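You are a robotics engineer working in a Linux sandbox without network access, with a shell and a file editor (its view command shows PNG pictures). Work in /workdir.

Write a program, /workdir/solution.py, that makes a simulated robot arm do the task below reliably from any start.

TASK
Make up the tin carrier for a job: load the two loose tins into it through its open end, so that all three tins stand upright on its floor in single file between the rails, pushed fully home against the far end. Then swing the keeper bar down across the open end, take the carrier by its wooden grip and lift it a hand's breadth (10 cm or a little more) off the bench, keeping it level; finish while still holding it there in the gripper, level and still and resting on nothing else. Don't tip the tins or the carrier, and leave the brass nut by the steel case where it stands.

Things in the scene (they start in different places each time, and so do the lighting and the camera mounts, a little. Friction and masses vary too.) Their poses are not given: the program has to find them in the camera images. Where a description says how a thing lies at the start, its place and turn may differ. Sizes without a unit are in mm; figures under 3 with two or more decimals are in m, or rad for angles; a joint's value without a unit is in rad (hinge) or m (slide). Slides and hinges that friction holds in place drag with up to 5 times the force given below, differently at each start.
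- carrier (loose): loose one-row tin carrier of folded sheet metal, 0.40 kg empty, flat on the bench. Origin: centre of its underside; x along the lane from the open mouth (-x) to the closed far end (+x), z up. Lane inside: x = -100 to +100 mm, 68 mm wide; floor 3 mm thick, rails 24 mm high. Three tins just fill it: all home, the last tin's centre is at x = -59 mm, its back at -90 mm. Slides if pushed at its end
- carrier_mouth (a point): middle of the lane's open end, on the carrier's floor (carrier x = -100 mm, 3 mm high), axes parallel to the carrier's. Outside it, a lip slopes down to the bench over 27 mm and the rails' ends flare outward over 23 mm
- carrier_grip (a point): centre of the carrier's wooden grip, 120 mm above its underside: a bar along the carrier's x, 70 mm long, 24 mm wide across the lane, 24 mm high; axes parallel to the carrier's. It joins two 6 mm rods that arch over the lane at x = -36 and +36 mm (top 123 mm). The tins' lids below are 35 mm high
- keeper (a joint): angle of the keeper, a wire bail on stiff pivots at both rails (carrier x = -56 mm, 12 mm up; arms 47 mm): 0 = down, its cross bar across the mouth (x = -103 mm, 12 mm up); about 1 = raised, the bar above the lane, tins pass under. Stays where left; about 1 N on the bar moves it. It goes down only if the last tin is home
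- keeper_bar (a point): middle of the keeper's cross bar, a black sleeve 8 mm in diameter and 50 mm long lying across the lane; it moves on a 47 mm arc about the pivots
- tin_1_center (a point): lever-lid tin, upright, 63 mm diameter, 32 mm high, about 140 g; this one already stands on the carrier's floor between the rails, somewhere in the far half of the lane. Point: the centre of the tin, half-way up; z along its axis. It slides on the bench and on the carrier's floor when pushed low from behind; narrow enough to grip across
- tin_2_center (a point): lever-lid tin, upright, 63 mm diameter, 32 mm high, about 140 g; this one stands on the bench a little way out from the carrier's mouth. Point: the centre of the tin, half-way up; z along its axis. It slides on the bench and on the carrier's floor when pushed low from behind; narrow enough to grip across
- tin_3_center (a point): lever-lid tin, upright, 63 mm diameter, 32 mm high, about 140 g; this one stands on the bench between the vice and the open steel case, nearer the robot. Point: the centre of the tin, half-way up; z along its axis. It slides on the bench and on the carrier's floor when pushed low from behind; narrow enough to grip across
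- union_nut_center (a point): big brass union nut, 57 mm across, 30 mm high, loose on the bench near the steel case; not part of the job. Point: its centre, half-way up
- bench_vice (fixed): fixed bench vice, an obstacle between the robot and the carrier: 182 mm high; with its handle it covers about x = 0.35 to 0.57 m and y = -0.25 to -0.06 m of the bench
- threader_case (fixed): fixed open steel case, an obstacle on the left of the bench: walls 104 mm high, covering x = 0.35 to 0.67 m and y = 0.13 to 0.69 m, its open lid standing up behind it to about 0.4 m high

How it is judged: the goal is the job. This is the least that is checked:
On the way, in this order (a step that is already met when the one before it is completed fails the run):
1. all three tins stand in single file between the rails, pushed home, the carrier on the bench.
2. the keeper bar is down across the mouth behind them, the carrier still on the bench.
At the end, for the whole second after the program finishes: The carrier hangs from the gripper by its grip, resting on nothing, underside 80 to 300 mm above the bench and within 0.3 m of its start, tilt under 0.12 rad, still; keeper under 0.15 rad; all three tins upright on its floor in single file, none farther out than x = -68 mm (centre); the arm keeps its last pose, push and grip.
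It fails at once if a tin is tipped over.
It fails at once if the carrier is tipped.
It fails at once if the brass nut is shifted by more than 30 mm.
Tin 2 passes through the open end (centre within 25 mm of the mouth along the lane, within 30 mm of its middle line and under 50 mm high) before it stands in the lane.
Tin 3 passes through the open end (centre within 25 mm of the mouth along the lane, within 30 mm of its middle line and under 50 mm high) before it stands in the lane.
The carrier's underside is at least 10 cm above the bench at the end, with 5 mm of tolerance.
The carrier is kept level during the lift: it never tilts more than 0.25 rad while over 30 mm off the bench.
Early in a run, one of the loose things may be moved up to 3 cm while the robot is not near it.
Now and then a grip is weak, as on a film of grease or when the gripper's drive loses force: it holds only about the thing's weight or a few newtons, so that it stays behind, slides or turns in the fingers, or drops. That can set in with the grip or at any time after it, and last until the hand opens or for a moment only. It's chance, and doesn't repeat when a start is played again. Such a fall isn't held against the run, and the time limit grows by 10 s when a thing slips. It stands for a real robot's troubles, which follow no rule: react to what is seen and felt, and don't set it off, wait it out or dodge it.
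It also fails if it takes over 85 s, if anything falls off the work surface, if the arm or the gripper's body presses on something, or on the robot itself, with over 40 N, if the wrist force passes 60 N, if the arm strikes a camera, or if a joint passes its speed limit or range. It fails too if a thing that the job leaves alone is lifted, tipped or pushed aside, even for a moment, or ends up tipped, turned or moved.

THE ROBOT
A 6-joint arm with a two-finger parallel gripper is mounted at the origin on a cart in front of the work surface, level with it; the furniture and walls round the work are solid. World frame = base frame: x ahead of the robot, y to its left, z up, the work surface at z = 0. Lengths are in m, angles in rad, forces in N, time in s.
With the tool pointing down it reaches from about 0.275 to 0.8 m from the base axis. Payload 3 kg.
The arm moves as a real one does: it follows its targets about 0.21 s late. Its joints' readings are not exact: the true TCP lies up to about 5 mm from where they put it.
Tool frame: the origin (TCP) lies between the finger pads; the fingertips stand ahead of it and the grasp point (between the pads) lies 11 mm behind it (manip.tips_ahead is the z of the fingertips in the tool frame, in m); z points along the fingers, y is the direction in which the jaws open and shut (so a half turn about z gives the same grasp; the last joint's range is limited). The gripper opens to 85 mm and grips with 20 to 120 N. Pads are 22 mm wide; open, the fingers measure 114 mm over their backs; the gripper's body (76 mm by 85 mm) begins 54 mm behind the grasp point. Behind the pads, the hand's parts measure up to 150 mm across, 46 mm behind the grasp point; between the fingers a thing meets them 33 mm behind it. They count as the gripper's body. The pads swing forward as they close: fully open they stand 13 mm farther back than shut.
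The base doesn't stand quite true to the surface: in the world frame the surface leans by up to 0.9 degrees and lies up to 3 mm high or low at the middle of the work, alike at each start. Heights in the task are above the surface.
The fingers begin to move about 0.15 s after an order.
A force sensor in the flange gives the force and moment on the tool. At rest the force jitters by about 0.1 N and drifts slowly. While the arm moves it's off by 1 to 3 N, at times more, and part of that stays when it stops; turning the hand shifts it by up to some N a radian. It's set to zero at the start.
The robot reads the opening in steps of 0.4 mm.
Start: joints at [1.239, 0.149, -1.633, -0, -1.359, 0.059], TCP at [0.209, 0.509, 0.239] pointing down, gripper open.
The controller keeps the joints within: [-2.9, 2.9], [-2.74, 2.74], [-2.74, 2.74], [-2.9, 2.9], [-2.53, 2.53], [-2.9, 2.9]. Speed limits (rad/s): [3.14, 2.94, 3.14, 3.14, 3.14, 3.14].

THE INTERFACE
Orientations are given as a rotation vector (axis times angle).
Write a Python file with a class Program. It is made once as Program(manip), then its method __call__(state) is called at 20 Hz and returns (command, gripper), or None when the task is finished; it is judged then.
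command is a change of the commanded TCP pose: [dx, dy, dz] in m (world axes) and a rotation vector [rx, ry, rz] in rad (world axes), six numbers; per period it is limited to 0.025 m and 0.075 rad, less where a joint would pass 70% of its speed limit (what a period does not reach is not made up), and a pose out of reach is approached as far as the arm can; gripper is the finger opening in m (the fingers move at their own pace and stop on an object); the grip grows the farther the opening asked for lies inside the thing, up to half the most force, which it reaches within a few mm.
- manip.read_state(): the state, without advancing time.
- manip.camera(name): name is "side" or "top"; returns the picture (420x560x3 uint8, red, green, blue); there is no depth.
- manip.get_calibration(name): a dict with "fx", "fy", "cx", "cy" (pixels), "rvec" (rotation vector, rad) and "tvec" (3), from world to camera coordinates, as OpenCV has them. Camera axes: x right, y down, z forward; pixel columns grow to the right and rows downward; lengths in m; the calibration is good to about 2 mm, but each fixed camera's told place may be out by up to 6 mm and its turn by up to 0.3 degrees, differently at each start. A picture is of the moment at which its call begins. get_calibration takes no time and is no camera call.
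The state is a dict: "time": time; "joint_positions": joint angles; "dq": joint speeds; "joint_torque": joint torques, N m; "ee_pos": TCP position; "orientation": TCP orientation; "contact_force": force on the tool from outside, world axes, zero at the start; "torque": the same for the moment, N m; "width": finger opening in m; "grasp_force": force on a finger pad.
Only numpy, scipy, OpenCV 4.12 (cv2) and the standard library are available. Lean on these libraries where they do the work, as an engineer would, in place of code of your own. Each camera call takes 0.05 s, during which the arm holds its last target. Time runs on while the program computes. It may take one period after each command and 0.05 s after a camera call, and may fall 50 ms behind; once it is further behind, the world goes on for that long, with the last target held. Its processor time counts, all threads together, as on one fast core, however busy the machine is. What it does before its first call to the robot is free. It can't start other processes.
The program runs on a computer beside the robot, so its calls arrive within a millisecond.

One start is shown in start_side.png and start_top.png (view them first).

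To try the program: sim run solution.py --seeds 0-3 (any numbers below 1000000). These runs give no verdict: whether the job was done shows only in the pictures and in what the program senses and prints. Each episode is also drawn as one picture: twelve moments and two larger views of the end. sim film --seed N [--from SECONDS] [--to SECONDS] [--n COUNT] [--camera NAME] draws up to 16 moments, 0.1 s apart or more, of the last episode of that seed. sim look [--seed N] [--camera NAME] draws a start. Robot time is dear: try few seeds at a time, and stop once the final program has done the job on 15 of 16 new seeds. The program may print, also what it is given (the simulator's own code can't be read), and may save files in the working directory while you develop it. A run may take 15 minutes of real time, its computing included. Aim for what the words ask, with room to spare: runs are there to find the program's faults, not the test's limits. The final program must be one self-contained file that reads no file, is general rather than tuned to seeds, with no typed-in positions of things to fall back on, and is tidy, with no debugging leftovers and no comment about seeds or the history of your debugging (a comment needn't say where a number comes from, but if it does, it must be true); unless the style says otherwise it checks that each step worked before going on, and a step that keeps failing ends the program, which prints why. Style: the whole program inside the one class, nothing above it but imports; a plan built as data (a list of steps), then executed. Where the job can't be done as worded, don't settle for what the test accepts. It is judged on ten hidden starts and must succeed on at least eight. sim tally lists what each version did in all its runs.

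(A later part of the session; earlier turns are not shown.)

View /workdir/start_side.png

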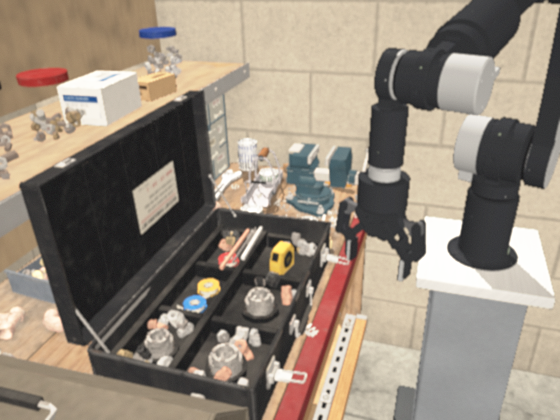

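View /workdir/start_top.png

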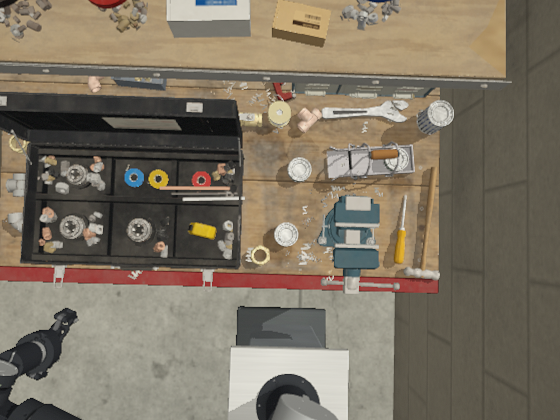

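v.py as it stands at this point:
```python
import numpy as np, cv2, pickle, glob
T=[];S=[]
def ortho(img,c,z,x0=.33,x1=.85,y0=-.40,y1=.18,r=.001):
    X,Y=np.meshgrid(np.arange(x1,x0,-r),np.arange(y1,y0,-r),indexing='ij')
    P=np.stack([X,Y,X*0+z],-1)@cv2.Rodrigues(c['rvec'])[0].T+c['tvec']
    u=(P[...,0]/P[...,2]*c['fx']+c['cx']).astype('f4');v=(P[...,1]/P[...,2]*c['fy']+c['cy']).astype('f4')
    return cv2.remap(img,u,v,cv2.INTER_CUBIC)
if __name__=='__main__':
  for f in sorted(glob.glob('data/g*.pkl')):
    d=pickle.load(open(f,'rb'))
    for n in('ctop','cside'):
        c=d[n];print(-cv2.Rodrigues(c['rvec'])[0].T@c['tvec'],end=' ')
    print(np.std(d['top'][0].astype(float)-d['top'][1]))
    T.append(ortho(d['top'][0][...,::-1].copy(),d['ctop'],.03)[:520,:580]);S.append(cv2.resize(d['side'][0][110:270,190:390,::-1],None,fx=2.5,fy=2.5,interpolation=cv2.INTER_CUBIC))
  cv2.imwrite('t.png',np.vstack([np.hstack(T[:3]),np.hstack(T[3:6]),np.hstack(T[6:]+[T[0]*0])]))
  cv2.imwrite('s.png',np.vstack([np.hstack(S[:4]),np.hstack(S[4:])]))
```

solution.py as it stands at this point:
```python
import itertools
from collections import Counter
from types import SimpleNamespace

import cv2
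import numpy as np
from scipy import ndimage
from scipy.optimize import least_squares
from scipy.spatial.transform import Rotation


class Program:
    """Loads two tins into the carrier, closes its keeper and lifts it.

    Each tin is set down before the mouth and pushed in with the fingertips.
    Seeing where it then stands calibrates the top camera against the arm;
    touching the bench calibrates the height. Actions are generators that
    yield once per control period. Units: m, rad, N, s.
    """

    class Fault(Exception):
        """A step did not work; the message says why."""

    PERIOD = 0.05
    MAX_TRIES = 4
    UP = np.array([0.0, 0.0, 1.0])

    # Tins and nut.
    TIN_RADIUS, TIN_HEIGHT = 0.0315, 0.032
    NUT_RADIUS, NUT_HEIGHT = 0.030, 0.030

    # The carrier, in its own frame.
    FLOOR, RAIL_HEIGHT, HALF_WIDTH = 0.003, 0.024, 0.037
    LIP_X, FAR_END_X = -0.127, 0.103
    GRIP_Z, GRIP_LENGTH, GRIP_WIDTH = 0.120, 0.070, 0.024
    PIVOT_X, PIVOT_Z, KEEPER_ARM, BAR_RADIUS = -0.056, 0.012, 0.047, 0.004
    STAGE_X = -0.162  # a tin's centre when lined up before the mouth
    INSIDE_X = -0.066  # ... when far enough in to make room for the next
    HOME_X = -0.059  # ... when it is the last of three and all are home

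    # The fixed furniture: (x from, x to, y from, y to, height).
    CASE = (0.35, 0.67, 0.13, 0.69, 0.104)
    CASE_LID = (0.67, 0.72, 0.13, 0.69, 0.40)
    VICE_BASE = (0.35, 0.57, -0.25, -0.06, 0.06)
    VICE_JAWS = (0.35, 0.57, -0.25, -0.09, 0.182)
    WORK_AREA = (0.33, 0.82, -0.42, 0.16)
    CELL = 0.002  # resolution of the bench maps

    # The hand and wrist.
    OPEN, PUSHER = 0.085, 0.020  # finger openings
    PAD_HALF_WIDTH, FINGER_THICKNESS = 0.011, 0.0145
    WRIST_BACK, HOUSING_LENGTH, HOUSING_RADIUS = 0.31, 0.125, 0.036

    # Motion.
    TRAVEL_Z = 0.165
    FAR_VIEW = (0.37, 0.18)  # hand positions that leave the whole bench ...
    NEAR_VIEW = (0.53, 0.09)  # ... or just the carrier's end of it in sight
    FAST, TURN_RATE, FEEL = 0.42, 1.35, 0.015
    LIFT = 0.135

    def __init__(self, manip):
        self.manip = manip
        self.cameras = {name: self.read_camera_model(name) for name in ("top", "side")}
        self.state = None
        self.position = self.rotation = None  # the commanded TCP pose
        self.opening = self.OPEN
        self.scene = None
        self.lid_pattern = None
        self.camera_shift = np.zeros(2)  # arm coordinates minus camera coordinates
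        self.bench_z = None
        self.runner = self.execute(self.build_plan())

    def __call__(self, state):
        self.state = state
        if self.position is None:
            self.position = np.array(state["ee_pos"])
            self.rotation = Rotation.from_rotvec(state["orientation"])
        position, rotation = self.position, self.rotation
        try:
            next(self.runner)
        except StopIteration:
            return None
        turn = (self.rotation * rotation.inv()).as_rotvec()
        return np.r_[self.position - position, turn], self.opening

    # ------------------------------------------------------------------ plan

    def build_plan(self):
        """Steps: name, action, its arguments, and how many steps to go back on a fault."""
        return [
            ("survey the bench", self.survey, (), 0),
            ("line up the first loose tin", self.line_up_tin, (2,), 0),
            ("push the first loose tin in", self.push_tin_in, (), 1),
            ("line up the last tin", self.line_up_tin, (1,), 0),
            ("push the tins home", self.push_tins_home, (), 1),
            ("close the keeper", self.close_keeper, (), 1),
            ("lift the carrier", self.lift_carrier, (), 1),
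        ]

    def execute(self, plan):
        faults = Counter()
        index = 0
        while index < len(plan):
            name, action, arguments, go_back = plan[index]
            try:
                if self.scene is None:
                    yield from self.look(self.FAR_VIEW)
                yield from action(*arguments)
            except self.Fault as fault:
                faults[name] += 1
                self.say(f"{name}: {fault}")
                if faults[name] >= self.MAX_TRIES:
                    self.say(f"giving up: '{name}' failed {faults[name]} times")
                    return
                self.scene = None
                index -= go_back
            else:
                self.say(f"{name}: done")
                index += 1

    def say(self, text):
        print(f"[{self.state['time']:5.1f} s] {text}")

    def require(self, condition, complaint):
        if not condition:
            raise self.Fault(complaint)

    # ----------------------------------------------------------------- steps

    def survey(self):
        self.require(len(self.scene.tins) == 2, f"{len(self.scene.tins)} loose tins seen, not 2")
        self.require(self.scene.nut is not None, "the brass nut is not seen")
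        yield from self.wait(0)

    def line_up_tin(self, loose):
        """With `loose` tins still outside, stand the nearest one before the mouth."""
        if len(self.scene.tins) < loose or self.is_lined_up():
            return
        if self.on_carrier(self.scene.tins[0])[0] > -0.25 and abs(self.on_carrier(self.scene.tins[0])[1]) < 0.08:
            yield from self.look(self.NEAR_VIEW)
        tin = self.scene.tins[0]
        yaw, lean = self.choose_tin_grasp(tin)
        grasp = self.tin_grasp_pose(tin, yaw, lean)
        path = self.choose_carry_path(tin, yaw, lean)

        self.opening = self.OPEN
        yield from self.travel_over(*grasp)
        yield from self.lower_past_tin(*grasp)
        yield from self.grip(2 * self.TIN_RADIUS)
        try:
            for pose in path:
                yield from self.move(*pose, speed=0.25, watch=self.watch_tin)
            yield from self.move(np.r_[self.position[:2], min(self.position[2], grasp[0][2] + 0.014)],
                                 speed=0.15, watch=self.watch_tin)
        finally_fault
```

```bash
cd /workdir; cat > solution.py <<'E'
from collections import Counter
from types import SimpleNamespace

import cv2
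import numpy as np
from scipy import ndimage
from scipy.optimize import least_squares
from scipy.spatial.transform import Rotation


class Program:
    """Loads two tins into the carrier, closes its keeper and lifts it.

    Each tin is set down before the mouth and pushed in with the fingertips.
    Seeing where it then stands calibrates the top camera against the arm, and
    touching the bench calibrates the height.

    Actions are generators that yield once per control period. A hand pose is
    (x, y, z, yaw, pitch, roll): pitch leans the wrist towards the yaw heading,
    roll to the left of it, and the jaws open across it. Units: m, rad, N, s.
    """

    class Fault(Exception):
        """A step did not work; the message says why."""

    PERIOD = 0.05
    MAX_TRIES = 4

    TIN_RADIUS, TIN_HEIGHT = 0.0315, 0.032
    NUT_RADIUS, NUT_HEIGHT = 0.030, 0.030

    # The carrier, in its own frame.
    FLOOR, RAIL_HEIGHT, HALF_WIDTH = 0.003, 0.024, 0.037
    LIP_X, FAR_END_X = -0.127, 0.103
    GRIP_Z, GRIP_LENGTH, GRIP_WIDTH = 0.120, 0.070, 0.024
    PIVOT_X, PIVOT_Z, KEEPER_ARM, BAR_RADIUS = -0.056, 0.012, 0.047, 0.004
    STAGE_X = -0.162  # a tin's centre when lined up before the mouth
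    INSIDE_X = -0.070  # ... when far enough in to leave room for the next
    HOME_X = -0.058  # ... when it is the last of three and all are home

    # Boxes standing on the bench: (x from, x to, y from, y to, height).
    CARRIER_BOXES = ((-0.123, 0.103, -0.047, 0.047, 0.026), (-0.088, 0.040, -0.045, 0.045, 0.132))
    CASE = (0.35, 0.67, 0.13, 0.69, 0.104)
    CASE_LID = (0.67, 0.72, 0.13, 0.69, 0.40)
    VICE_BASE = (0.35, 0.57, -0.25, -0.06, 0.06)
    VICE_JAWS = (0.35, 0.57, -0.25, -0.09, 0.182)

    # Maps of the bench made from the top picture: rows along x, columns along y.
    MAP_ORIGIN, MAP_SHAPE, CELL = np.array([0.33, -0.42]), (245, 290), 0.002

    # The hand.
    OPEN, PUSHER = 0.085, 0.020  # finger openings
    PAD_HALF_WIDTH, FINGER_THICKNESS = 0.011, 0.0145
    PUSH_PITCH = 0.15  # keeps the hand back from the keeper and the arches

    # Motion.
    VIEW_POSE = np.array([0.53, 0.17, 0.165, np.pi / 2, 0, 0])  # leaves the bench in sight
    TRAVEL_SPEED, FEEL_SPEED, TURN_RATE = 0.40, 0.015, 1.3
    LIFT = 0.135

    def __init__(self, manip):
        self.manip = manip
        self.calibration = {name: manip.get_calibration(name) for name in ("top", "side")}
        self.state = None
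        self.pose = None  # as commanded
        self.opening = self.OPEN
        self.scene = None
        self.lid_pattern = None
        self.camera_shift = np.zeros(3)  # arm coordinates minus top camera coordinates
        self.bench_z = 0.0
        self.calibrated = False
        self.runner = self.execute(self.build_plan())

    def __call__(self, state):
        self.state = state
        if self.pose is None:
            upright = Rotation.from_rotvec(state["orientation"]) * Rotation.from_euler("x", np.pi)
            yaw, roll, pitch = upright.as_euler("ZXY")
            self.pose = np.r_[state["ee_pos"], yaw, pitch, -roll]
        before = self.pose.copy()
        try:
            next(self.runner)
        except StopIteration:
            return None
        turn = self.rotation(self.pose[3:]) * self.rotation(before[3:]).inv()
        return np.r_[self.pose[:3] - before[:3], turn.as_rotvec()], self.opening

    # ------------------------------------------------------------------ plan

    def build_plan(self):
        """The steps: name, action, its arguments, and how many steps to go back after a fault."""
        return [
            ("survey the bench", self.survey, (), 0),
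            ("line up the first loose tin", self.line_up_tin, (2,), 0),
            ("push the first loose tin in", self.push_tin_in, (), 1),
            ("line up the last tin", self.line_up_tin, (1,), 0),
            ("push the tins home", self.push_tins_home, (), 1),
            ("close the keeper", self.close_keeper, (), 1),
            ("lift the carrier", self.lift_carrier, (), 2),
        ]

    def execute(self, plan):
        """Run the steps in turn. Each checks its own result, and skips what is already so."""
        faults = Counter()
        index = 0
        while index < len(plan):
            name, action, arguments, go_back = plan[index]
            try:
                if self.scene is None and index > 0:
                    yield from self.look()
                yield from action(*arguments)
            except self.Fault as fault:
                faults[name] += 1
                self.say(f"{name}: {fault}")
                if faults[name] >= self.MAX_TRIES:
                    self.say(f"giving up: '{name}' failed {faults[name]} times")
                    return
                index -= go_back
            else:
                self.say(f"{name}: done")
                index += 1

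    def say(self, text):
        print(f"[{self.state['time']:5.1f} s] {text}")

    def require(self, condition, complaint):
        if not condition:
            raise self.Fault(complaint)

    # ----------------------------------------------------------------- steps

    def survey(self):
        yield from self.look()
        self.require(len(self.scene.tins) == 2, f"{len(self.scene.tins)} loose tins seen, not 2")

    def line_up_tin(self, loose):
        """With `loose` tins still outside, stand the nearest one before the mouth."""
        if len(self.scene.tins) < loose or self.is_lined_up():
            return
        grasp = self.choose_tin_grasp(self.scene.tins[0])
        path = self.choose_carry_path(grasp)
        stage = self.to_world([self.STAGE_X, 0])
        across = self.to_world([self.STAGE_X, 1]) - stage

        yield from self.lower_beside_tin(grasp, self.OPEN)
        yield from self.move([grasp], 0.10)
        yield from self.settle()
        try:
            yield from self.grip(2 * self.TIN_RADIUS)
            yield from self.move(path, 0.22, watch=self.watch_tin)
            yield from self.settle()
            self.watch_tin()
            yield from self.feel(grasp[2] - 0.008, 3.0)
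        except self.Fault:
            yield from self.put_down(grasp[2], 2 * self.TIN_RADIUS)
            raise
        finally:
            self.opening = self.OPEN
        yield from self.wait(0.35)
        yield from self.look()

        self.require(len(self.scene.tins) == loose, "the tin is not seen where it was set down")
        error = stage - self.scene.tins[0]
        self.require(np.linalg.norm(error) < 0.022, "the tin did not stay where it was set down")
        self.correct_camera(across * (error @ across))  # the jaws centred it that way only
        self.require(self.is_lined_up(), "the tin does not stand before the mouth")

    def push_tin_in(self):
        if len(self.scene.tins) < 2 and self.scene.last_tin_x > self.INSIDE_X - 0.01:
            return
        yield from self.push_tin(self.INSIDE_X, 0.0)
        self.require(len(self.scene.tins) == 1, "the tin is not seen in the lane")
        self.require(self.scene.last_tin_x > self.INSIDE_X - 0.02, "the tin is not far enough in")

    def push_tins_home(self):
        """Push a little past home, so that the tins bear on the far end and the carrier gives."""
        if not self.tins_are_home():
            yield from self.push_tin(self.HOME_X + 0.005, self.PUSH_PITCH)
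        self.require(self.tins_are_home(), "the last tin is not home")

    def close_keeper(self):
        """Lead the bar along its arc with the fingertips and press it onto its stop."""
        if self.scene.keeper < 0.4 and self.keeper_pressed:
            return
        angles = self.lean_clear_of_lid(self.to_world([-0.11, 0]), self.PUSH_PITCH)

        def on_bar(angle):
            x, z = self.bar_position(angle)
            ahead = np.interp(angle, [0.5, 1.0], [0.0055, 0.002])  # stay clear of the last tin
            return self.fingertip_pose(self.to_world([x, 0]), z + self.BAR_RADIUS, angles, ahead)

        arc = [on_bar(angle) for angle in np.linspace(max(self.scene.keeper, 0.4), 0.12, 12)]
        run_in = arc[0] - arc[1]
        start = arc[0] + 0.011 * run_in / np.linalg.norm(run_in)
        stop_z = on_bar(0.0)[2]

        self.opening = self.PUSHER
        yield from self.travel(self.at_height(start, start[2] + 0.004))
        yield from self.settle()
        free = self.force()
        yield from self.move([start] + arc, 0.035)
        yield from self.settle()
        touched_z = yield from self.feel(stop_z - 0.004, 11.0, free)
        yield from self.look()
        self.keeper_pressed = touched_z is None or touched_z - stop_z < 0.004
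        self.require(self.keeper_pressed, "the bar stopped above its lowest point")
        self.require(self.scene.keeper < 0.4, "the bar is still raised")
        self.require(self.tins_are_home(), "the last tin is no longer home")

    def lift_carrier(self):
        grip_centre = np.r_[self.to_world([0, 0]), self.bench_z + self.GRIP_Z]
        grasp = self.hand_pose(grip_centre, (self.lane_yaw(), 0, 0), [0, 0, -0.012])
        self.opening = self.GRIP_WIDTH + 0.024
        yield from self.travel(self.at_height(grasp, grasp[2] + 0.038), height=0.215)
        yield from self.settle()
        blocked_z = yield from self.feel(grasp[2] + 0.024, 4.5)
        self.require(blocked_z is None, "a finger came down on the grip")
        yield from self.move([grasp], 0.04)
        yield from self.settle()
        free = self.force()

        def watch_load():
            self.watch_grip(self.GRIP_WIDTH)
            self.require(free[2] - self.force()[2] > 4.5, "the carrier's weight is not in the hand")

        try:
            yield from self.grip(self.GRIP_WIDTH)
            sag_before = self.sag_in_hand(grip_centre)
            yield from self.move([self.at_height(grasp, grasp[2] + 0.012)], 0.05)
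            yield from self.settle()
            watch_load()
            yield from self.move([self.at_height(grasp, grasp[2] + self.LIFT)], 0.12, watch=watch_load)
            yield from self.wait(0.5, watch=watch_load)
            sag = self.sag_in_hand(grip_centre + [0, 0, self.LIFT]) - sag_before
            self.require(sag < 0.008, "the carrier has slid in the fingers")
            watch_load()
        except self.Fault:
            yield from self.put_down(grasp[2], self.GRIP_WIDTH)
            raise

    # ---------------------------------------------------------------- skills

    def look(self):
        """Move out of the top camera's way and read the scene."""
        yield from self.travel(self.VIEW_POSE)
        yield from self.wait(0.2)
        self.scene = self.read_scene(self.manip.camera("top"))

    def push_tin(self, goal_x, pitch):
        """Push the next tin along the lane to `goal_x`, cradled between the two fingertips."""
        outside = self.is_lined_up()
        tin_x, tin_y = self.to_carrier(self.scene.tins[0]) if outside else (self.scene.last_tin_x, 0.0)
        self.require(tin_x < self.HOME_X + 0.01, "no tin stands ready to be pushed")
        reach = np.sqrt(self.TIN_RADIUS ** 2 - (self.PUSHER / 2) ** 2)

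        def behind(x, y, z, pitch):
            edge = self.to_world([x - reach, y])
            angles = self.lean_clear_of_lid(edge, pitch)
            return self.fingertip_pose(edge, z, angles, self.PAD_HALF_WIDTH)

        start_x = min(tin_x, self.INSIDE_X) - (0.009 if self.calibrated else 0.016)
        start = behind(start_x, tin_y, 0.0, 0.0)
        yield from self.lower_beside_tin(start, self.PUSHER)
        if outside and not self.calibrated:
            yield from self.move([self.at_height(start, start[2] + 0.011)], 0.08)
            yield from self.settle()
            touched_z = yield from self.feel(start[2] - 0.012, 3.0)
            self.require(touched_z is not None, "the fingertips did not find the bench")
            self.bench_z += touched_z - start[2]

        height = self.FLOOR + 0.007
        path = [behind(start_x, tin_y, height, 0.0)]
        if outside:
            path += [behind(tin_x, tin_y, height, 0.0), behind(min(-0.115, goal_x), 0.0, height, pitch / 2)]
        yield from self.move(path + [behind(goal_x - 0.012, 0.0, height, pitch)], 0.06)
        yield from self.move([behind(goal_x, 0.0, height, pitch)], 0.03)
        yield from self.settle()
        pushed_to = self.to_world([goal_x, 0])
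        yield from self.move([behind(goal_x - 0.012, 0.0, height + 0.002, pitch)], 0.10)
        yield from self.look()

        error = self.to_carrier(pushed_to)[0] - self.scene.last_tin_x
        if abs(error) < 0.018:
            self.correct_camera(self.to_world([error, 0]) - self.to_world([0, 0]))
            self.calibrated = True

    def lower_beside_tin(self, pose, opening):
        """Come down over `pose`, slowly where the fingertips pass the height of the lids."""
        self.opening = opening
        lowest = self.hand_points(pose, opening)[:, 2].min()
        level_z = pose[2] - lowest + self.bench_z + self.TIN_HEIGHT
        doubt = 0.004 if self.calibrated else 0.007
        yield from self.travel(self.at_height(pose, level_z + doubt))
        yield from self.settle()
        blocked_z = yield from self.feel(level_z - doubt, 4.5)
        self.require(blocked_z is None, "a finger came down on something")

    def grip(self, size):
        self.opening = size - 0.012
        for _ in range(int(1.2 / self.PERIOD)):
            yield
            if self.state["grasp_force"] > 20:
                break
        yield from self.wait(0.1)
        self.watch_grip(size)

    def watch_grip(self, size):
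        self.require(abs(self.state["width"] - size) < 0.005, "the hand does not hold it")
        self.require(self.state["grasp_force"] > 12, "the grip is weak")

    def watch_tin(self):
        self.watch_grip(2 * self.TIN_RADIUS)

    def put_down(self, rest_z, size):
        """After a fault, lower whatever is still between the pads to the bench and let go."""
        def held():
            return self.state["width"] > size - 0.005

        if held() and self.pose[2] > rest_z + 0.03:
            yield from self.move([self.at_height(self.pose, rest_z + 0.03)], 0.15, until=lambda: not held())
            yield from self.settle()
        if held():
            yield from self.feel(rest_z, 4.0)
        self.opening = min(size + 0.024, self.OPEN)
        yield from self.wait(0.45)

    # ---------------------------------------------------------------- motion

    def wait(self, seconds, watch=None):
        for _ in range(round(seconds / self.PERIOD)):
            yield
            if watch:
                watch()

    def settle(self):
        """Let the lagging arm catch up with its target."""
        for _ in range(int(0.6 / self.PERIOD)):
            if np.linalg.norm(self.state["ee_pos"] - self.pose[:3]) < 0.0025:
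                return
            yield

    def travel(self, goal, height=VIEW_POSE[2]):
        """Go up, across and down to `goal`, round the corner of the case's lid."""
        self.scene_is_stale = True
        first = self.at_height(self.pose, max(self.pose[2], height))
        last = self.at_height(goal, max(goal[2], height))
        path = [first, last, goal]
        for near, far in ((first, last), (last, first)):
            if near[0] > 0.60 and near[1] > 0.0 and far[1] > 0.12:
                path.insert(1, np.r_[0.57, near[1], (near[2:] + far[2:]) / 2])
        yield from self.move(path, self.TRAVEL_SPEED)

    def move(self, path, speed, watch=None, until=None):
        """Follow a list of poses with rounded corners; back off and fault on a collision."""
        knots = np.array([self.pose] + list(path))
        legs = np.diff(knots, axis=0)
        durations = np.maximum(np.linalg.norm(legs[:, :3], axis=1) / speed,
                               np.linalg.norm(legs[:, 3:], axis=1) / self.TURN_RATE)
        times = np.r_[0, np.cumsum(durations + 1e-6)]
        blend = 5 if speed > 0.11 else 3
        ticks = np.arange(2 - blend, np.ceil(times[-1] / self.PERIOD) + blend) * self.PERIOD
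        samples = np.column_stack([np.interp(ticks, times, column) for column in knots.T])
        free = self.force()
        for pose in np.lib.stride_tricks.sliding_window_view(samples, blend, axis=0).mean(axis=2):
            self.pose = pose
            yield
            push = self.force() - free
            if np.linalg.norm(push) > 24:
                yield from self.back_off(push / np.linalg.norm(push))
                raise self.Fault("the hand ran into something")
            if watch:
                watch()
            if until and until():
                return

    def feel(self, lowest_z, threshold, free=None):
        """Creep down to `lowest_z`; return the height at which something pushed back, or None."""
        free = self.force() if free is None else free
        while self.pose[2] > lowest_z:
            self.pose = self.at_height(self.pose, max(lowest_z, self.pose[2] - self.FEEL_SPEED * self.PERIOD))
            yield
            if self.force()[2] - free[2] > threshold:
                touched_z = self.state["ee_pos"][2]
                yield from self.back_off(np.array([0, 0, 1.0]))
                return touched_z
        return None

    def back_off(self, direction):
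        """Bring the target, which runs ahead of the arm, back to just short of the contact."""
        goal = self.state["ee_pos"] + 0.0005 * direction
        while (distance := np.linalg.norm(goal - self.pose[:3])) > 1e-6:
            self.pose = self.pose + np.r_[(goal - self.pose[:3]) * min(1, 0.02 / distance), 0, 0, 0]
            yield

    def force(self):
        return np.array(self.state["contact_force"])

    # -------------------------------------------------------------- geometry

    @staticmethod
    def rotation(angles):
        yaw, pitch, roll = angles
        return Rotation.from_euler("ZXY", [yaw, -roll, pitch]) * Rotation.from_euler("x", np.pi)

    @staticmethod
    def at_height(pose, z):
        return np.r_[pose[:2], z, pose[3:]]

    @staticmethod
    def turn_2d(points, angle):
        return np.asarray(points) @ np.array([[np.cos(angle), np.sin(angle)], [-np.sin(angle), np.cos(angle)]])

    def to_world(self, points):
        return self.turn_2d(points, self.scene.carrier[2]) + self.scene.carrier[:2]

    def to_carrier(self, points):
        return self.turn_2d(points - self.scene.carrier[:2], -self.scene.carrier[2])

    def lane_yaw(self):
        """The hand's yaw with its jaws across the lane, heading out of the mouth."""
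        return (self.scene.carrier[2] + 1.5 * np.pi) % (2 * np.pi) - np.pi / 2

    def bar_position(self, angle):
        return self.PIVOT_X - self.KEEPER_ARM * np.cos(angle), self.PIVOT_Z + self.KEEPER_ARM * np.sin(angle)

    def is_lined_up(self):
        if not self.scene.tins:
            return False
        x, y = self.to_carrier(self.scene.tins[0])
        room = 0.004 + 0.2 * max(-0.125 - x, 0)  # what the push can steer out before the rails
        return self.tin_was_placed and x > self.STAGE_X - 0.02 and abs(y) < room

    def tins_are_home(self):
        return not self.scene.tins and self.scene.last_tin_x > self.HOME_X - 0.003

    def tips_z(self, opening):
        """The fingertips' place along the tool axis: they swing back as the jaws open."""
        return self.manip.tips_ahead - np.interp(opening, [0, 0.03, 0.063, 0.085], [0, 0.0005, 0.0055, 0.013])

    def hand_pose(self, point, angles, tool_point):
        """The pose that puts `tool_point` (tool frame) on `point` (world)."""
        return np.r_[point - self.rotation(angles).apply(tool_point), angles]

    def fingertip_pose(self, place, height, angles, ahead):
        """The pushing fingertips' lower one at `height` above the bench, `ahead` of its middle at `place`."""
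        lower_by = (self.PUSHER + self.FINGER_THICKNESS) / 2 * abs(np.sin(angles[2]))
        point = np.r_[place, self.bench_z + height + lower_by]
        return self.hand_pose(point, angles, [-ahead, 0, self.tips_z(self.PUSHER)])

    def tin_grasp_pose(self, centre, yaw, pitch):
        point = np.r_[centre, self.bench_z + 0.019 + self.PAD_HALF_WIDTH * abs(np.sin(pitch))]
        return self.hand_pose(point, (yaw, pitch, 0), [0, 0, self.tips_z(2 * self.TIN_RADIUS) - 0.010])

    def hand_points(self, pose, opening):
        """World points on the outline of the fingers, the knuckles and the body."""
        tip, back = self.tips_z(opening), opening / 2 + self.FINGER_THICKNESS
        quarter = np.array([(0.011, opening / 2, tip), (0.011, back, tip), (0, back, tip),
                            (0.014, back + 0.005, tip - 0.03), (0.020, 0.062 + 0.15 * opening, -0.057),
                            (0.038, 0, -0.065), (0.034, 0.038, -0.065), (0.038, 0, -0.10), (0.034, 0.038, -0.10)])
        points = np.vstack([quarter * (x, y, 1) for x in (1, -1) for y in (1, -1)])
        return pose[:3] + self.rotation(pose[3:]).apply(points)

    @staticmethod
    def box_distance(points, box):
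        x, y, z = points.T
        gaps = np.column_stack([np.maximum(box[0] - x, x - box[1]), np.maximum(box[2] - y, y - box[3]), z - box[4]])
        return (np.linalg.norm(np.maximum(gaps, 0), axis=1) + np.minimum(gaps.max(axis=1), 0)).min()

    def lid_clearance(self, pose):
        """Room between the case's lid and the motor housing that juts out left of the wrist."""
        up = self.rotation(pose[3:]).apply([0, 0, -1])
        wrist = pose[:3] + 0.31 * up
        heading = np.arctan2(wrist[1], wrist[0]) + 0.07
        left = np.cross(up, [np.cos(heading), np.sin(heading), -0.7])
        axis = wrist + np.outer(np.linspace(0, 0.11, 6), left / np.linalg.norm(left))
        return self.box_distance(axis, self.CASE_LID) - 0.036

    def clearance(self, points):
        """Room between `points` and everything but the tin being handled."""
        room = [self.box_distance(points, box) for box in (self.CASE, self.CASE_LID, self.VICE_BASE, self.VICE_JAWS)]
        local = np.column_stack([self.to_carrier(points[:, :2]), points[:, 2]])
        room += [self.box_distance(local, box) for box in self.CARRIER_BOXES]
        cylinders = [(tin, self.TIN_RADIUS, self.TIN_HEIGHT) for tin in self.scene.tins[1:]]
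        for centre, radius, height in cylinders + [(self.scene.nut, self.NUT_RADIUS, self.NUT_HEIGHT)]:
            gaps = np.maximum(np.linalg.norm(points[:, :2] - centre, axis=1) - radius, points[:, 2] - height)
            room.append(gaps.min())
        cells = (points[:, :2] - self.MAP_ORIGIN).T / self.CELL
        clutter = ndimage.map_coordinates(self.scene.clutter_distance, cells, order=1, mode="nearest")
        return min(min(room), np.maximum(clutter, points[:, 2] - 0.03).min())

    def lean_clear_of_lid(self, place, pitch):
        """Hand angles over the lane, rolled towards the robot as far as the case's lid demands."""
        for roll in np.arange(0, 0.3, 0.02):
            angles = (self.lane_yaw(), pitch, roll)
            if self.lid_clearance(self.fingertip_pose(place, 0, angles, self.PAD_HALF_WIDTH)) > 0.012:
                break
        return angles

    def choose_tin_grasp(self, tin):
        """The grasp with most room; among roomy ones, the most upright and least turned."""
        def merit(pose):
            stage = self.tin_grasp_pose(self.to_world([self.STAGE_X - 0.015, 0]), self.lane_yaw(), pose[4])
            fingers = self.clearance(self.hand_points(pose, self.OPEN))
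            room = min(fingers, self.lid_clearance(pose) + 0.005, self.lid_clearance(stage) + 0.005, 0.018)
            return room - 0.002 * abs(pose[3] - self.lane_yaw()) - 0.008 * abs(pose[4])

        return max((self.tin_grasp_pose(tin, self.lane_yaw() + turn, pitch)
                    for turn in np.radians(np.arange(-105, 61, 15)) for pitch in (0, -0.17, -0.34)), key=merit)

    def choose_carry_path(self, grasp):
        """Carry the tin to just above its place before the mouth: low if the way is free, else high."""
        tin = self.scene.tins[0]
        stage = self.to_world([self.STAGE_X, 0])
        gate = self.to_world([self.STAGE_X - 0.015, 0])
        if tin[0] < self.VICE_BASE[1]:
            gate[1] = max(gate[1], min(tin[1], self.VICE_BASE[3] + 0.06))
        bearings = np.linspace(0, 2 * np.pi, 16, endpoint=False)
        rim = self.TIN_RADIUS * np.column_stack([np.cos(bearings), np.sin(bearings)])
        low, high = 0.009, 0.048

        def held(centre, yaw, height):
            return self.tin_grasp_pose(centre, yaw, grasp[4]) + [0, 0, height, 0, 0, 0]

        def room_at(share):
            centre = tin + share * (gate - tin)
            pose = held(centre, grasp[3] + share * (self.lane_yaw() - grasp[3]), low)
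            underside = np.column_stack([centre + rim, np.full(len(rim), low)])
            return self.clearance(np.vstack([self.hand_points(pose, 2 * self.TIN_RADIUS), underside]))

        rooms = [room_at(share) for share in np.linspace(0, 1, 14)]
        height = low if min(rooms) > min(0.012, rooms[0] - 0.001) else high
        return [held(tin, grasp[3], height), held(gate, self.lane_yaw(), height),
                held(stage, self.lane_yaw(), height), held(stage, self.lane_yaw(), low)]

    # ---------------------------------------------------------------- vision

    def correct_camera(self, shift):
        self.camera_shift[:2] += shift
        self.scene.carrier[:2] += shift
        self.scene.tins = [tin + shift for tin in self.scene.tins]
        self.scene.nut = self.scene.nut + shift

    def project(self, points, camera="top"):
        """Pixels (column, row) of world points; any leading shape."""
        model = self.calibration[camera]
        if camera == "top":
            points = points - self.camera_shift
        local = points @ Rotation.from_rotvec(model["rvec"]).as_matrix().T + model["tvec"]
        return local[..., :2] / local[..., 2:] * (model["fx"], model["fy"]) + (model["cx"], model["cy"])

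    def sample(self, image, places, z):
        """The top picture at a 2-D array of places (x, y) at height z above the bench."""
        heights = np.broadcast_to(z, places.shape[:-1])[..., None]
        pixels = self.project(np.concatenate([places, heights], axis=-1)).astype(np.float32)
        return cv2.remap(image, pixels, None, cv2.INTER_CUBIC, borderMode=cv2.BORDER_REPLICATE)

    def map_places(self):
        return self.MAP_ORIGIN + self.CELL * np.stack(np.indices(self.MAP_SHAPE), axis=-1)

    @staticmethod
    def tints(image):
        """Shares of red over blue, of red over green, and of green over the other two."""
        red, green, blue = np.moveaxis(image, -1, 0)
        total = red + green + blue + 10
        return (red - blue) / total, (red - green) / total, (2 * green - red - blue) / total

    def ring_mean(self, values, inner, outer):
        reach = int(outer / self.CELL)
        radius = self.CELL * np.hypot(*np.mgrid[-reach:reach + 1, -reach:reach + 1])
        kernel = ((radius >= inner) & (radius <= outer)).astype(np.float32)
        return cv2.filter2D(values.astype(np.float32), -1, kernel / kernel.sum())

    def read_scene(self, picture):
        image = picture.astype(np.float32)
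        warmth = cv2.GaussianBlur(image[..., 0] - image[..., 2], (0, 0), 0.6)  # wood high, metal low
        places = self.map_places()
        bench = self.sample(image, places, self.TIN_HEIGHT)
        carrier = self.find_carrier(image, warmth, places)
        tins = self.find_loose_tins(bench, warmth, places, carrier)
        if self.lid_pattern is None:
            self.require(tins, "no loose tin is seen")
            self.lid_pattern = self.learn_lid(image, tins[0])
        return SimpleNamespace(carrier=carrier, tins=tins, nut=self.find_nut(bench, places),
                               clutter_distance=self.find_clutter(bench, places, tins),
                               last_tin_x=self.find_last_tin(image, carrier),
                               keeper=self.find_keeper(image, carrier))

    def fit_outline(self, warmth, pose, points, normals, heights):
        """Fit a plane pose so that outline points lie on metal-to-wood edges; also the share that do."""
        for reach in (0.008, 0.004):
            offsets = np.arange(-reach, reach, 0.0004)
            places = self.turn_2d(points, pose[2]) + pose[:2]
            outward = self.turn_2d(normals, pose[2])
            profiles = self.sample(warmth, places[:, None] + offsets[:, None] * outward[:, None], heights[:, None])
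            slopes = ndimage.gaussian_filter1d(profiles, 2.5, axis=1, order=1, mode="nearest")
            edges = places + offsets[slopes.argmax(axis=1), None] * outward

            def misses(trial):
                return np.sum((self.turn_2d(points, trial[2]) + trial[:2] - edges) * outward, axis=1)

            fit = least_squares(lambda trial: np.r_[misses(trial), 0.002 * (trial[2] - pose[2])], pose,
                                loss="cauchy", f_scale=0.001, x_scale=[1, 1, 10], ftol=1e-4)
            pose = fit.x
        return pose, np.mean((np.abs(misses(pose)) < 0.0015) & (slopes.max(axis=1) > 1))

    def find_carrier(self, image, warmth, places):
        """Find the orange grip, then fit the tray's outline below it."""
        warm, redness, _ = self.tints(self.sample(image, places, self.GRIP_Z + 0.006))
        orange = (redness > np.median(redness) + 0.065) & (warm - redness > 0.08)
        blobs = cv2.findContours(orange.astype(np.uint8), cv2.RETR_EXTERNAL, cv2.CHAIN_APPROX_SIMPLE)[0]
        self.require(blobs, "the carrier's grip is not seen")
        boxes = [cv2.minAreaRect(blob[:, 0, ::-1].astype(np.float32)) for blob in blobs]
        centre, size, angle = min(boxes, key=lambda box: np.abs(
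            np.sort(box[1]) * self.CELL - (self.GRIP_WIDTH, self.GRIP_LENGTH)).sum())
        centre = self.MAP_ORIGIN + self.CELL * np.array(centre)
        heading = np.radians(angle if size[0] > size[1] else angle + 90)

        along = np.r_[-0.096:-0.07:0.004, -0.02:0.02:0.004, 0.056:0.099:0.004]  # between the fittings
        across = np.r_[-0.028:0.029:0.004]
        sides = [(x, s * self.HALF_WIDTH, 0, s, self.RAIL_HEIGHT) for x in along for s in (1, -1)]
        ends = [row for y in across for row in ((self.FAR_END_X, y, 1, 0, self.RAIL_HEIGHT), (self.LIP_X, y, -1, 0, 0))]
        points, normals, tops = np.split(np.array(sides + ends), [2, 4], axis=1)
        model = self.calibration["top"]
        eye = -Rotation.from_rotvec(model["rvec"]).inv().apply(model["tvec"])
        fits = []
        for yaw in (heading, heading + np.pi):
            facing_away = self.turn_2d(normals, yaw) @ (centre - eye[:2]) > 0  # else a wall's foot is the outline
            fits.append(self.fit_outline(warmth, np.r_[centre, yaw], points, normals, tops[:, 0] * facing_away))
        pose, share = max(fits, key=lambda fit: fit[1])
        self.require(share > 0.55, "the carrier's outline is not seen")
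        return pose

    def find_loose_tins(self, bench, warmth, places, carrier):
        """Centres of the tins outside the carrier, the one nearest its mouth first."""
        warm, _, greenness = self.tints(bench)
        x, y = np.moveaxis(self.turn_2d(places - carrier[:2], -carrier[2]), -1, 0)
        metal = (warm < 0.07) & (np.abs(greenness) < 0.045) & (bench[..., 2] > 0.9 * np.median(bench[..., 2]))
        metal &= ~((x > self.LIP_X) & (np.abs(y) < 0.05))
        score = self.ring_mean(metal, 0, 0.029) - self.ring_mean(metal, 0.036, 0.044)
        score[(x > -0.1) | (places[..., 1] > self.CASE[2] - 0.02)] = 0
        bearings = np.linspace(0, 2 * np.pi, 48, endpoint=False)
        normals = np.column_stack([np.cos(bearings), np.sin(bearings)])
        tins = []
        for place in places[(score > 0.62) & (score == ndimage.maximum_filter(score, 21))]:
            pose, share = self.fit_outline(warmth, np.r_[place, 0], (self.TIN_RADIUS + 0.0012) * normals, normals,
                                           np.full(len(normals), self.TIN_HEIGHT / 2))
            if share > 0.55 and all(np.linalg.norm(pose[:2] - tin) > 0.03 for tin in tins):
                tins.append(pose[:2])
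        stage = carrier[:2] + self.turn_2d([self.STAGE_X, 0], carrier[2])
        return sorted(tins, key=lambda tin: np.linalg.norm(tin - stage))

    def find_nut(self, bench, places):
        """The brass nut is a yellow ring."""
        brass = np.clip(self.tints(bench)[2], 0, 0.13)
        score = self.ring_mean(brass, 0.018, 0.026) - np.maximum(self.ring_mean(brass, 0, 0.012),
                                                                 self.ring_mean(brass, 0.033, 0.040))
        score[places[..., 1] > self.CASE[2] - 0.01] = 0
        self.require(score.max() > 0.02, "the brass nut is not seen")
        return places[np.unravel_index(score.argmax(), score.shape)]

    def find_clutter(self, bench, places, tins):
        """Distance to the nearest pale thing on the bench, bar swarf and the tin to be handled next."""
        pale = bench[..., 2] > 1.55 * np.median(bench[..., 2])
        if tins:
            pale &= np.linalg.norm(places - tins[0], axis=-1) > self.TIN_RADIUS + 0.005
        solid = ndimage.binary_opening(pale, np.ones((7, 7)))
        return ndimage.distance_transform_edt(~solid, sampling=self.CELL)

    def fine_detail(self, image, places, z):
        """Ridges and grooves on a 1 mm grid of places, evened out against light and shadow."""
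        shade = np.log(np.maximum(self.sample(image, places, z).mean(axis=2), 0) + 10)
        return np.tanh((shade - cv2.GaussianBlur(shade, (0, 0), 2.5)) / 0.04)

    def learn_lid(self, image, tin):
        """The pattern of rings on a tin's lid, averaged round its centre."""
        grid = np.stack(np.mgrid[-40:41, -40:41], axis=-1)
        detail = self.fine_detail(image, tin + 0.001 * grid, self.TIN_HEIGHT)
        radius = np.linalg.norm(grid, axis=-1)
        profile = ndimage.mean(detail, np.rint(radius).astype(int), np.arange(33))
        pattern = np.interp(radius, np.arange(33), profile - profile[8:].mean(), right=0) * (radius > 8)
        return pattern[7:-7, 7:-7].astype(np.float32)

    def find_last_tin(self, image, carrier):
        """Carrier x of the lid nearest the mouth; -inf if none is seen in the lane."""
        grid = 0.001 * np.stack(np.mgrid[-150:106, -37:38], axis=-1)
        detail = self.fine_detail(image, self.turn_2d(grid, carrier[2]) + carrier[:2], self.FLOOR + self.TIN_HEIGHT)
        match = cv2.matchTemplate(detail, self.lid_pattern, cv2.TM_CCORR).max(axis=1) / np.sum(self.lid_pattern ** 2)
        centres = grid[len(self.lid_pattern) // 2:, 0, 0][:len(match)]
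        self.match = match
        peaks = np.flatnonzero((match > 0.35) & (match == ndimage.maximum_filter1d(match, 81)))
        return centres[peaks[0]] if len(peaks) else -np.inf

    def find_keeper(self, image, carrier):
        """The keeper's angle: the one that puts its black sleeve on the darkest line."""
        angles = np.arange(0, 1.5, 0.02)
        x, z = self.bar_position(angles)
        sleeve = np.stack(np.meshgrid(x, np.linspace(-0.02, 0.02, 21), indexing="ij"), axis=-1)
        shade = self.sample(image, self.turn_2d(sleeve, carrier[2]) + carrier[:2], z[:, None]).mean(axis=(1, 2))
        dark = np.maximum(shade.min() + 25 - shade, 0) * np.gradient(x)
        return np.average(angles, weights=dark)

    def sag_in_hand(self, expected):
        """How far below `expected` the side camera sees the orange grip."""
        pixel, lower = self.project(np.array([expected, expected - [0, 0, 0.01]]), "side")
        patch = cv2.getRectSubPix(self.manip.camera("side"), (41, 41), tuple(pixel)).astype(np.float32)
        warm, redness, _ = self.tints(patch)
        orange = (redness > 0.13) & (warm - redness > 0.05)
        self.require(orange.sum() > 5, "the grip is not seen in the hand")
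        return 0.01 * (ndimage.center_of_mass(orange)[0] - 20) / (lower[1] - pixel[1])
E
cat > off.py <<'E'
import pickle,glob,time,numpy as np,cv2
from solution import Program
np.set_printoptions(precision=4,suppress=True,linewidth=170)
class M:
    tips_ahead=.008
    def __init__(s,d): s.d=d
    def get_calibration(s,n): return s.d['c'+n]
def draw(p,img,sc):
    from v import ortho
    o=ortho(img[...,::-1].copy(),p.calibration['top'],.032)[:520,:580].copy()
    def px(q,z=.032):
        q=np.array(q)-p.camera_shift[:2];c=p.calibration['top'];e=-cv2.Rodrigues(c['rvec'])[0].T@c['tvec'];q=e[:2]+(q-e[:2])*(e[2]-.032)/(e[2]-z)
        return (int(round((.18-q[1])*16000)),int(round((.85-q[0])*16000)))
    for t in sc.tins: cv2.circle(o,px(t),int(31.5*16),(0,0,255),1,16,4)
    cv2.circle(o,px(sc.nut),30*16,(255,0,0),1,16,4)
    p.scene=sc
    cv2.polylines(o,[np.array([px(p.to_world(q),.024) for q in[(-.1,.037),(.103,.037),(.103,-.037),(-.1,-.037)]])],True,(0,255,0),1,16,4)
    if np.isfinite(sc.last_tin_x): cv2.circle(o,px(p.to_world([sc.last_tin_x,0]),.035),int(31.5*16),(255,0,255),1,16,4)
    return o,px
if __name__=='__main__':
  T=[]
  for f in sorted(glob.glob('data/g*.pkl')):
    d=pickle.load(open(f,'rb'));p=Program(M(d));t=time.process_time()
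    fo=p.fit_outline
    def w(*a):
        r=fo(*a);print('%.2f'%r[1],end=' ');return r
    p.fit_outline=w
    sc=p.read_scene(d['top'][0]);t1=time.process_time();p.scene=sc
    g=p.choose_tin_grasp(sc.tins[0]);pa=p.choose_carry_path(g)
    print(sc.carrier,sc.tins,sc.nut,sc.last_tin_x,p.match.max(),p.match[:70].max(),round(sc.keeper,2),'cpu',t1-t,time.process_time()-t1)
    o,px=draw(p,d['top'][0],sc)
    for k in range(2):
        g=p.choose_tin_grasp(sc.tins[0]);pa=p.choose_carry_path(g)
        print('   ',p.to_carrier(sc.tins[0]),g,p.clearance(p.hand_points(g,.085)),p.lid_clearance(g),pa[0][2]-g[2],p.lean_clear_of_lid(p.to_world([-.09,0]),.15))
        for q in p.hand_points(g,.085):
            if q[2]<.04: cv2.circle(o,px(q[:2]),24,(0,255,255),-1,16,4)
        sc.tins=sc.tins[1:]
        pl=p.map_places();sc.clutter_distance=p.find_clutter(p.sample(d['top'][0].astype('f4'),pl,.032),pl,sc.tins)
    T.append(o)
  cv2.imwrite('t.png',np.vstack([np.hstack(T[:3]),np.hstack(T[3:6]),np.hstack(T[6:]+[T[0]*0])]))
E
python3 off.py
```

View /workdir/t.png

```text
0.49 0.78 0.98 0.94 0.90 0.90 0.94 0.94 0.92 [ 0.6552 -0.2037  4.758 ] [array([ 0.6303, -0.0128]), array([ 0.5157, -0.0102])] [0.46  0.078] -0.10200000000000001 0.54708177 0.48959756 0.91 cpu 0.1642838470000001 0.037657229999999986
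    [-0.1919 -0.0162] [ 0.6303 -0.0128  0.0115  1.6165  0.      0.    ] 0.021185024350971082 0.019898139179264487 0.008999999999999998 (np.float64(1.6164529117237638), 0.15, np.float64(0.0))
    [-0.1997 -0.1305] [ 0.5157 -0.0102  0.0115  1.6165  0.      0.    ] 0.01975387279803029 0.1266355703192994 0.048 (np.float64(1.6164529117237638), 0.15, np.float64(0.0))
0.36 0.83 0.98 0.98 0.98 0.98 0.98 0.98 0.98 0.98 0.83 0.81 0.85 0.85 0.85 [ 0.6618 -0.2161  4.8391] [array([ 0.6177, -0.0224]), array([0.4995, 0.0553])] [0.414 0.084] -0.055 0.39137283 0.39137283 1.12 cpu 0.1773207859999999 0.03606680600000001
    [-0.1977 -0.0193] [ 0.6177 -0.0224  0.0115  1.4357  0.      0.    ] 0.01956381748468473 0.03432349103135072 0.008999999999999998 (np.float64(1.6975134302448414), 0.15, np.float64(0.0))
    [-0.2898 -0.1267] [ 0.499   0.0565  0.0135  1.9593 -0.17    0.    ] 0.01896593284063748 0.11304279205627107 0.048 (np.float64(1.6975134302448414), 0.15, np.float64(0.0))
0.64 0.71 0.98 1.00 0.98 0.98 0.98 0.98 0.98 0.98 0.98 0.69 0.67 0.71 0.67 [ 0.6645 -0.2028  4.6315] [array([0.6793, 0.0042]), array([0.5174, 0.0584])] [0.416 0.016] -0.042 0.58735937 0.33094662 1.03 cpu 0.2001038049999999 0.04133576700000008
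    [-0.2075 -0.002 ] [ 0.6788  0.0054  0.0135  2.0135 -0.17    0.    ] 0.025069081542719654 0.027662572378086996 0.008999999999999998 (np.float64(1.4898764924590164), 0.15, np.float64(0.0))
    [-0.2484 -0.1677] [ 0.5175  0.0597  0.0135  1.4899 -0.17    0.    ] 0.01793603681993844 0.11746054794368965 0.048 (np.float64(1.4898764924590164), 0.15, np.float64(0.0))
0.51 0.76 0.85 0.85 0.88 0.85 0.85 0.94 0.88 0.60 [ 0.6773 -0.2286  4.6145] [array([ 0.7042, -0.0335]), array([0.5716, 0.0393])] [0.494 0.1  ] -0.099 0.60883534 0.55813205 0.97 cpu 0.1523806620000001 0.03984818300000015
    [-0.1968  0.0076] [ 0.7042 -0.0335  0.0115  0.9493  0.      0.    ] 0.021225033147135263 0.017551842751467116 0.009 (np.float64(1.4728665118547166), 0.15, np.float64(0.0))
    [-0.2563 -0.1314] [0.5716 0.0393 0.0115 1.7347 0.     0.    ] 0.028726657271454778 0.07446392916082706 0.048 (np.float64(1.4728665118547166), 0.15, np.float64(0.0))
0.53 0.84 1.00 1.00 1.00 1.00 [ 0.6452 -0.1566  4.6847] [array([0.6614, 0.0596]), array([0.4324, 0.0564])] [0.784 0.048] -0.095 0.884747 0.79569477 1.05 cpu 0.08969162700000011 0.028199077000000017
    [-0.2165  0.0102] [ 0.6615  0.0621  0.0156  1.5431 -0.34    0.    ] 0.03206814904449924 0.03424277722994227 0.009 (np.float64(1.5431014030366796), 0.15, np.float64(0.0))
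    [-0.207  -0.2186] [ 0.4324  0.0577  0.0135  1.5431 -0.17    0.    ] 0.04583818483235702 0.1994803007480295 0.048 (np.float64(1.5431014030366796), 0.15, np.float64(0.0))
0.58 0.97 1.00 1.00 1.00 1.00 1.00 1.00 1.00 1.00 1.00 1.00 1.00 1.00 0.98 1.00 1.00 1.00 [ 0.6431 -0.2125  4.6295] [array([ 0.6544, -0.0276]), array([0.5376, 0.0328])] [0.778 0.046] -0.091 0.54464555 0.3734557 1.1 cpu 0.14776010599999978 0.023423603999999987
    [-0.1852 -0.004 ] [ 0.6544 -0.0276  0.0115  1.488   0.      0.    ] 0.020611512273794458 0.015152787620859684 0.008999999999999998 (np.float64(1.4879522717675666), 0.15, np.float64(0.0))
    [-0.2357 -0.1254] [0.5376 0.0328 0.0115 1.488  0.     0.    ] 0.038500000000000006 0.10818136977223325 0.048 (np.float64(1.4879522717675666), 0.15, np.float64(0.0))
0.58 0.78 1.00 1.00 1.00 1.00 1.00 1.00 1.00 1.00 1.00 1.00 0.96 0.96 0.90 0.96 0.90 [ 0.6663 -0.217   4.7064] [array([ 0.6509, -0.0243]), array([0.4631, 0.0751])] [ 0.452 -0.308] -0.117 0.80809367 0.39160627 1.1 cpu 0.1390808589999999 0.02627640600000003
    [-0.1926 -0.0166] [ 0.6509 -0.0243  0.0115  1.5648  0.      0.    ] 0.019244104919812634 0.013803249638017032 0.009 (np.float64(1.5648181888239705), 0.15, np.float64(0.0))
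    [-0.2908 -0.205 ] [0.4631 0.0751 0.0115 1.5648 0.     0.    ] 0.01693185877668947 0.17810214023193582 0.048 (np.float64(1.5648181888239705), 0.15, np.float64(0.0))
0.52 0.94 0.96 0.81 0.81 0.83 0.88 0.90 0.81 0.92 0.92 [ 0.6788 -0.1993  4.6739] [array([ 0.6805, -0.0104]), array([0.5315, 0.0045])] [0.788 0.048] -0.03 0.4637211 0.3587002 1.0 cpu 0.11232991299999995 0.02411998900000034
    [-0.1889 -0.0056] [ 0.6799 -0.0092  0.0135  2.0559 -0.17    0.    ] 0.015596034042811943 0.041379238703972816 0.008999999999999998 (np.float64(1.5322623479641475), 0.15, np.float64(0.0))
    [-0.198  -0.1551] [ 0.5315  0.0057  0.0135  1.5323 -0.17    0.    ] 0.020564192587214244 0.10746478496982123 0.048 (np.float64(1.5322623479641475), 0.15, np.float64(0.0))
```

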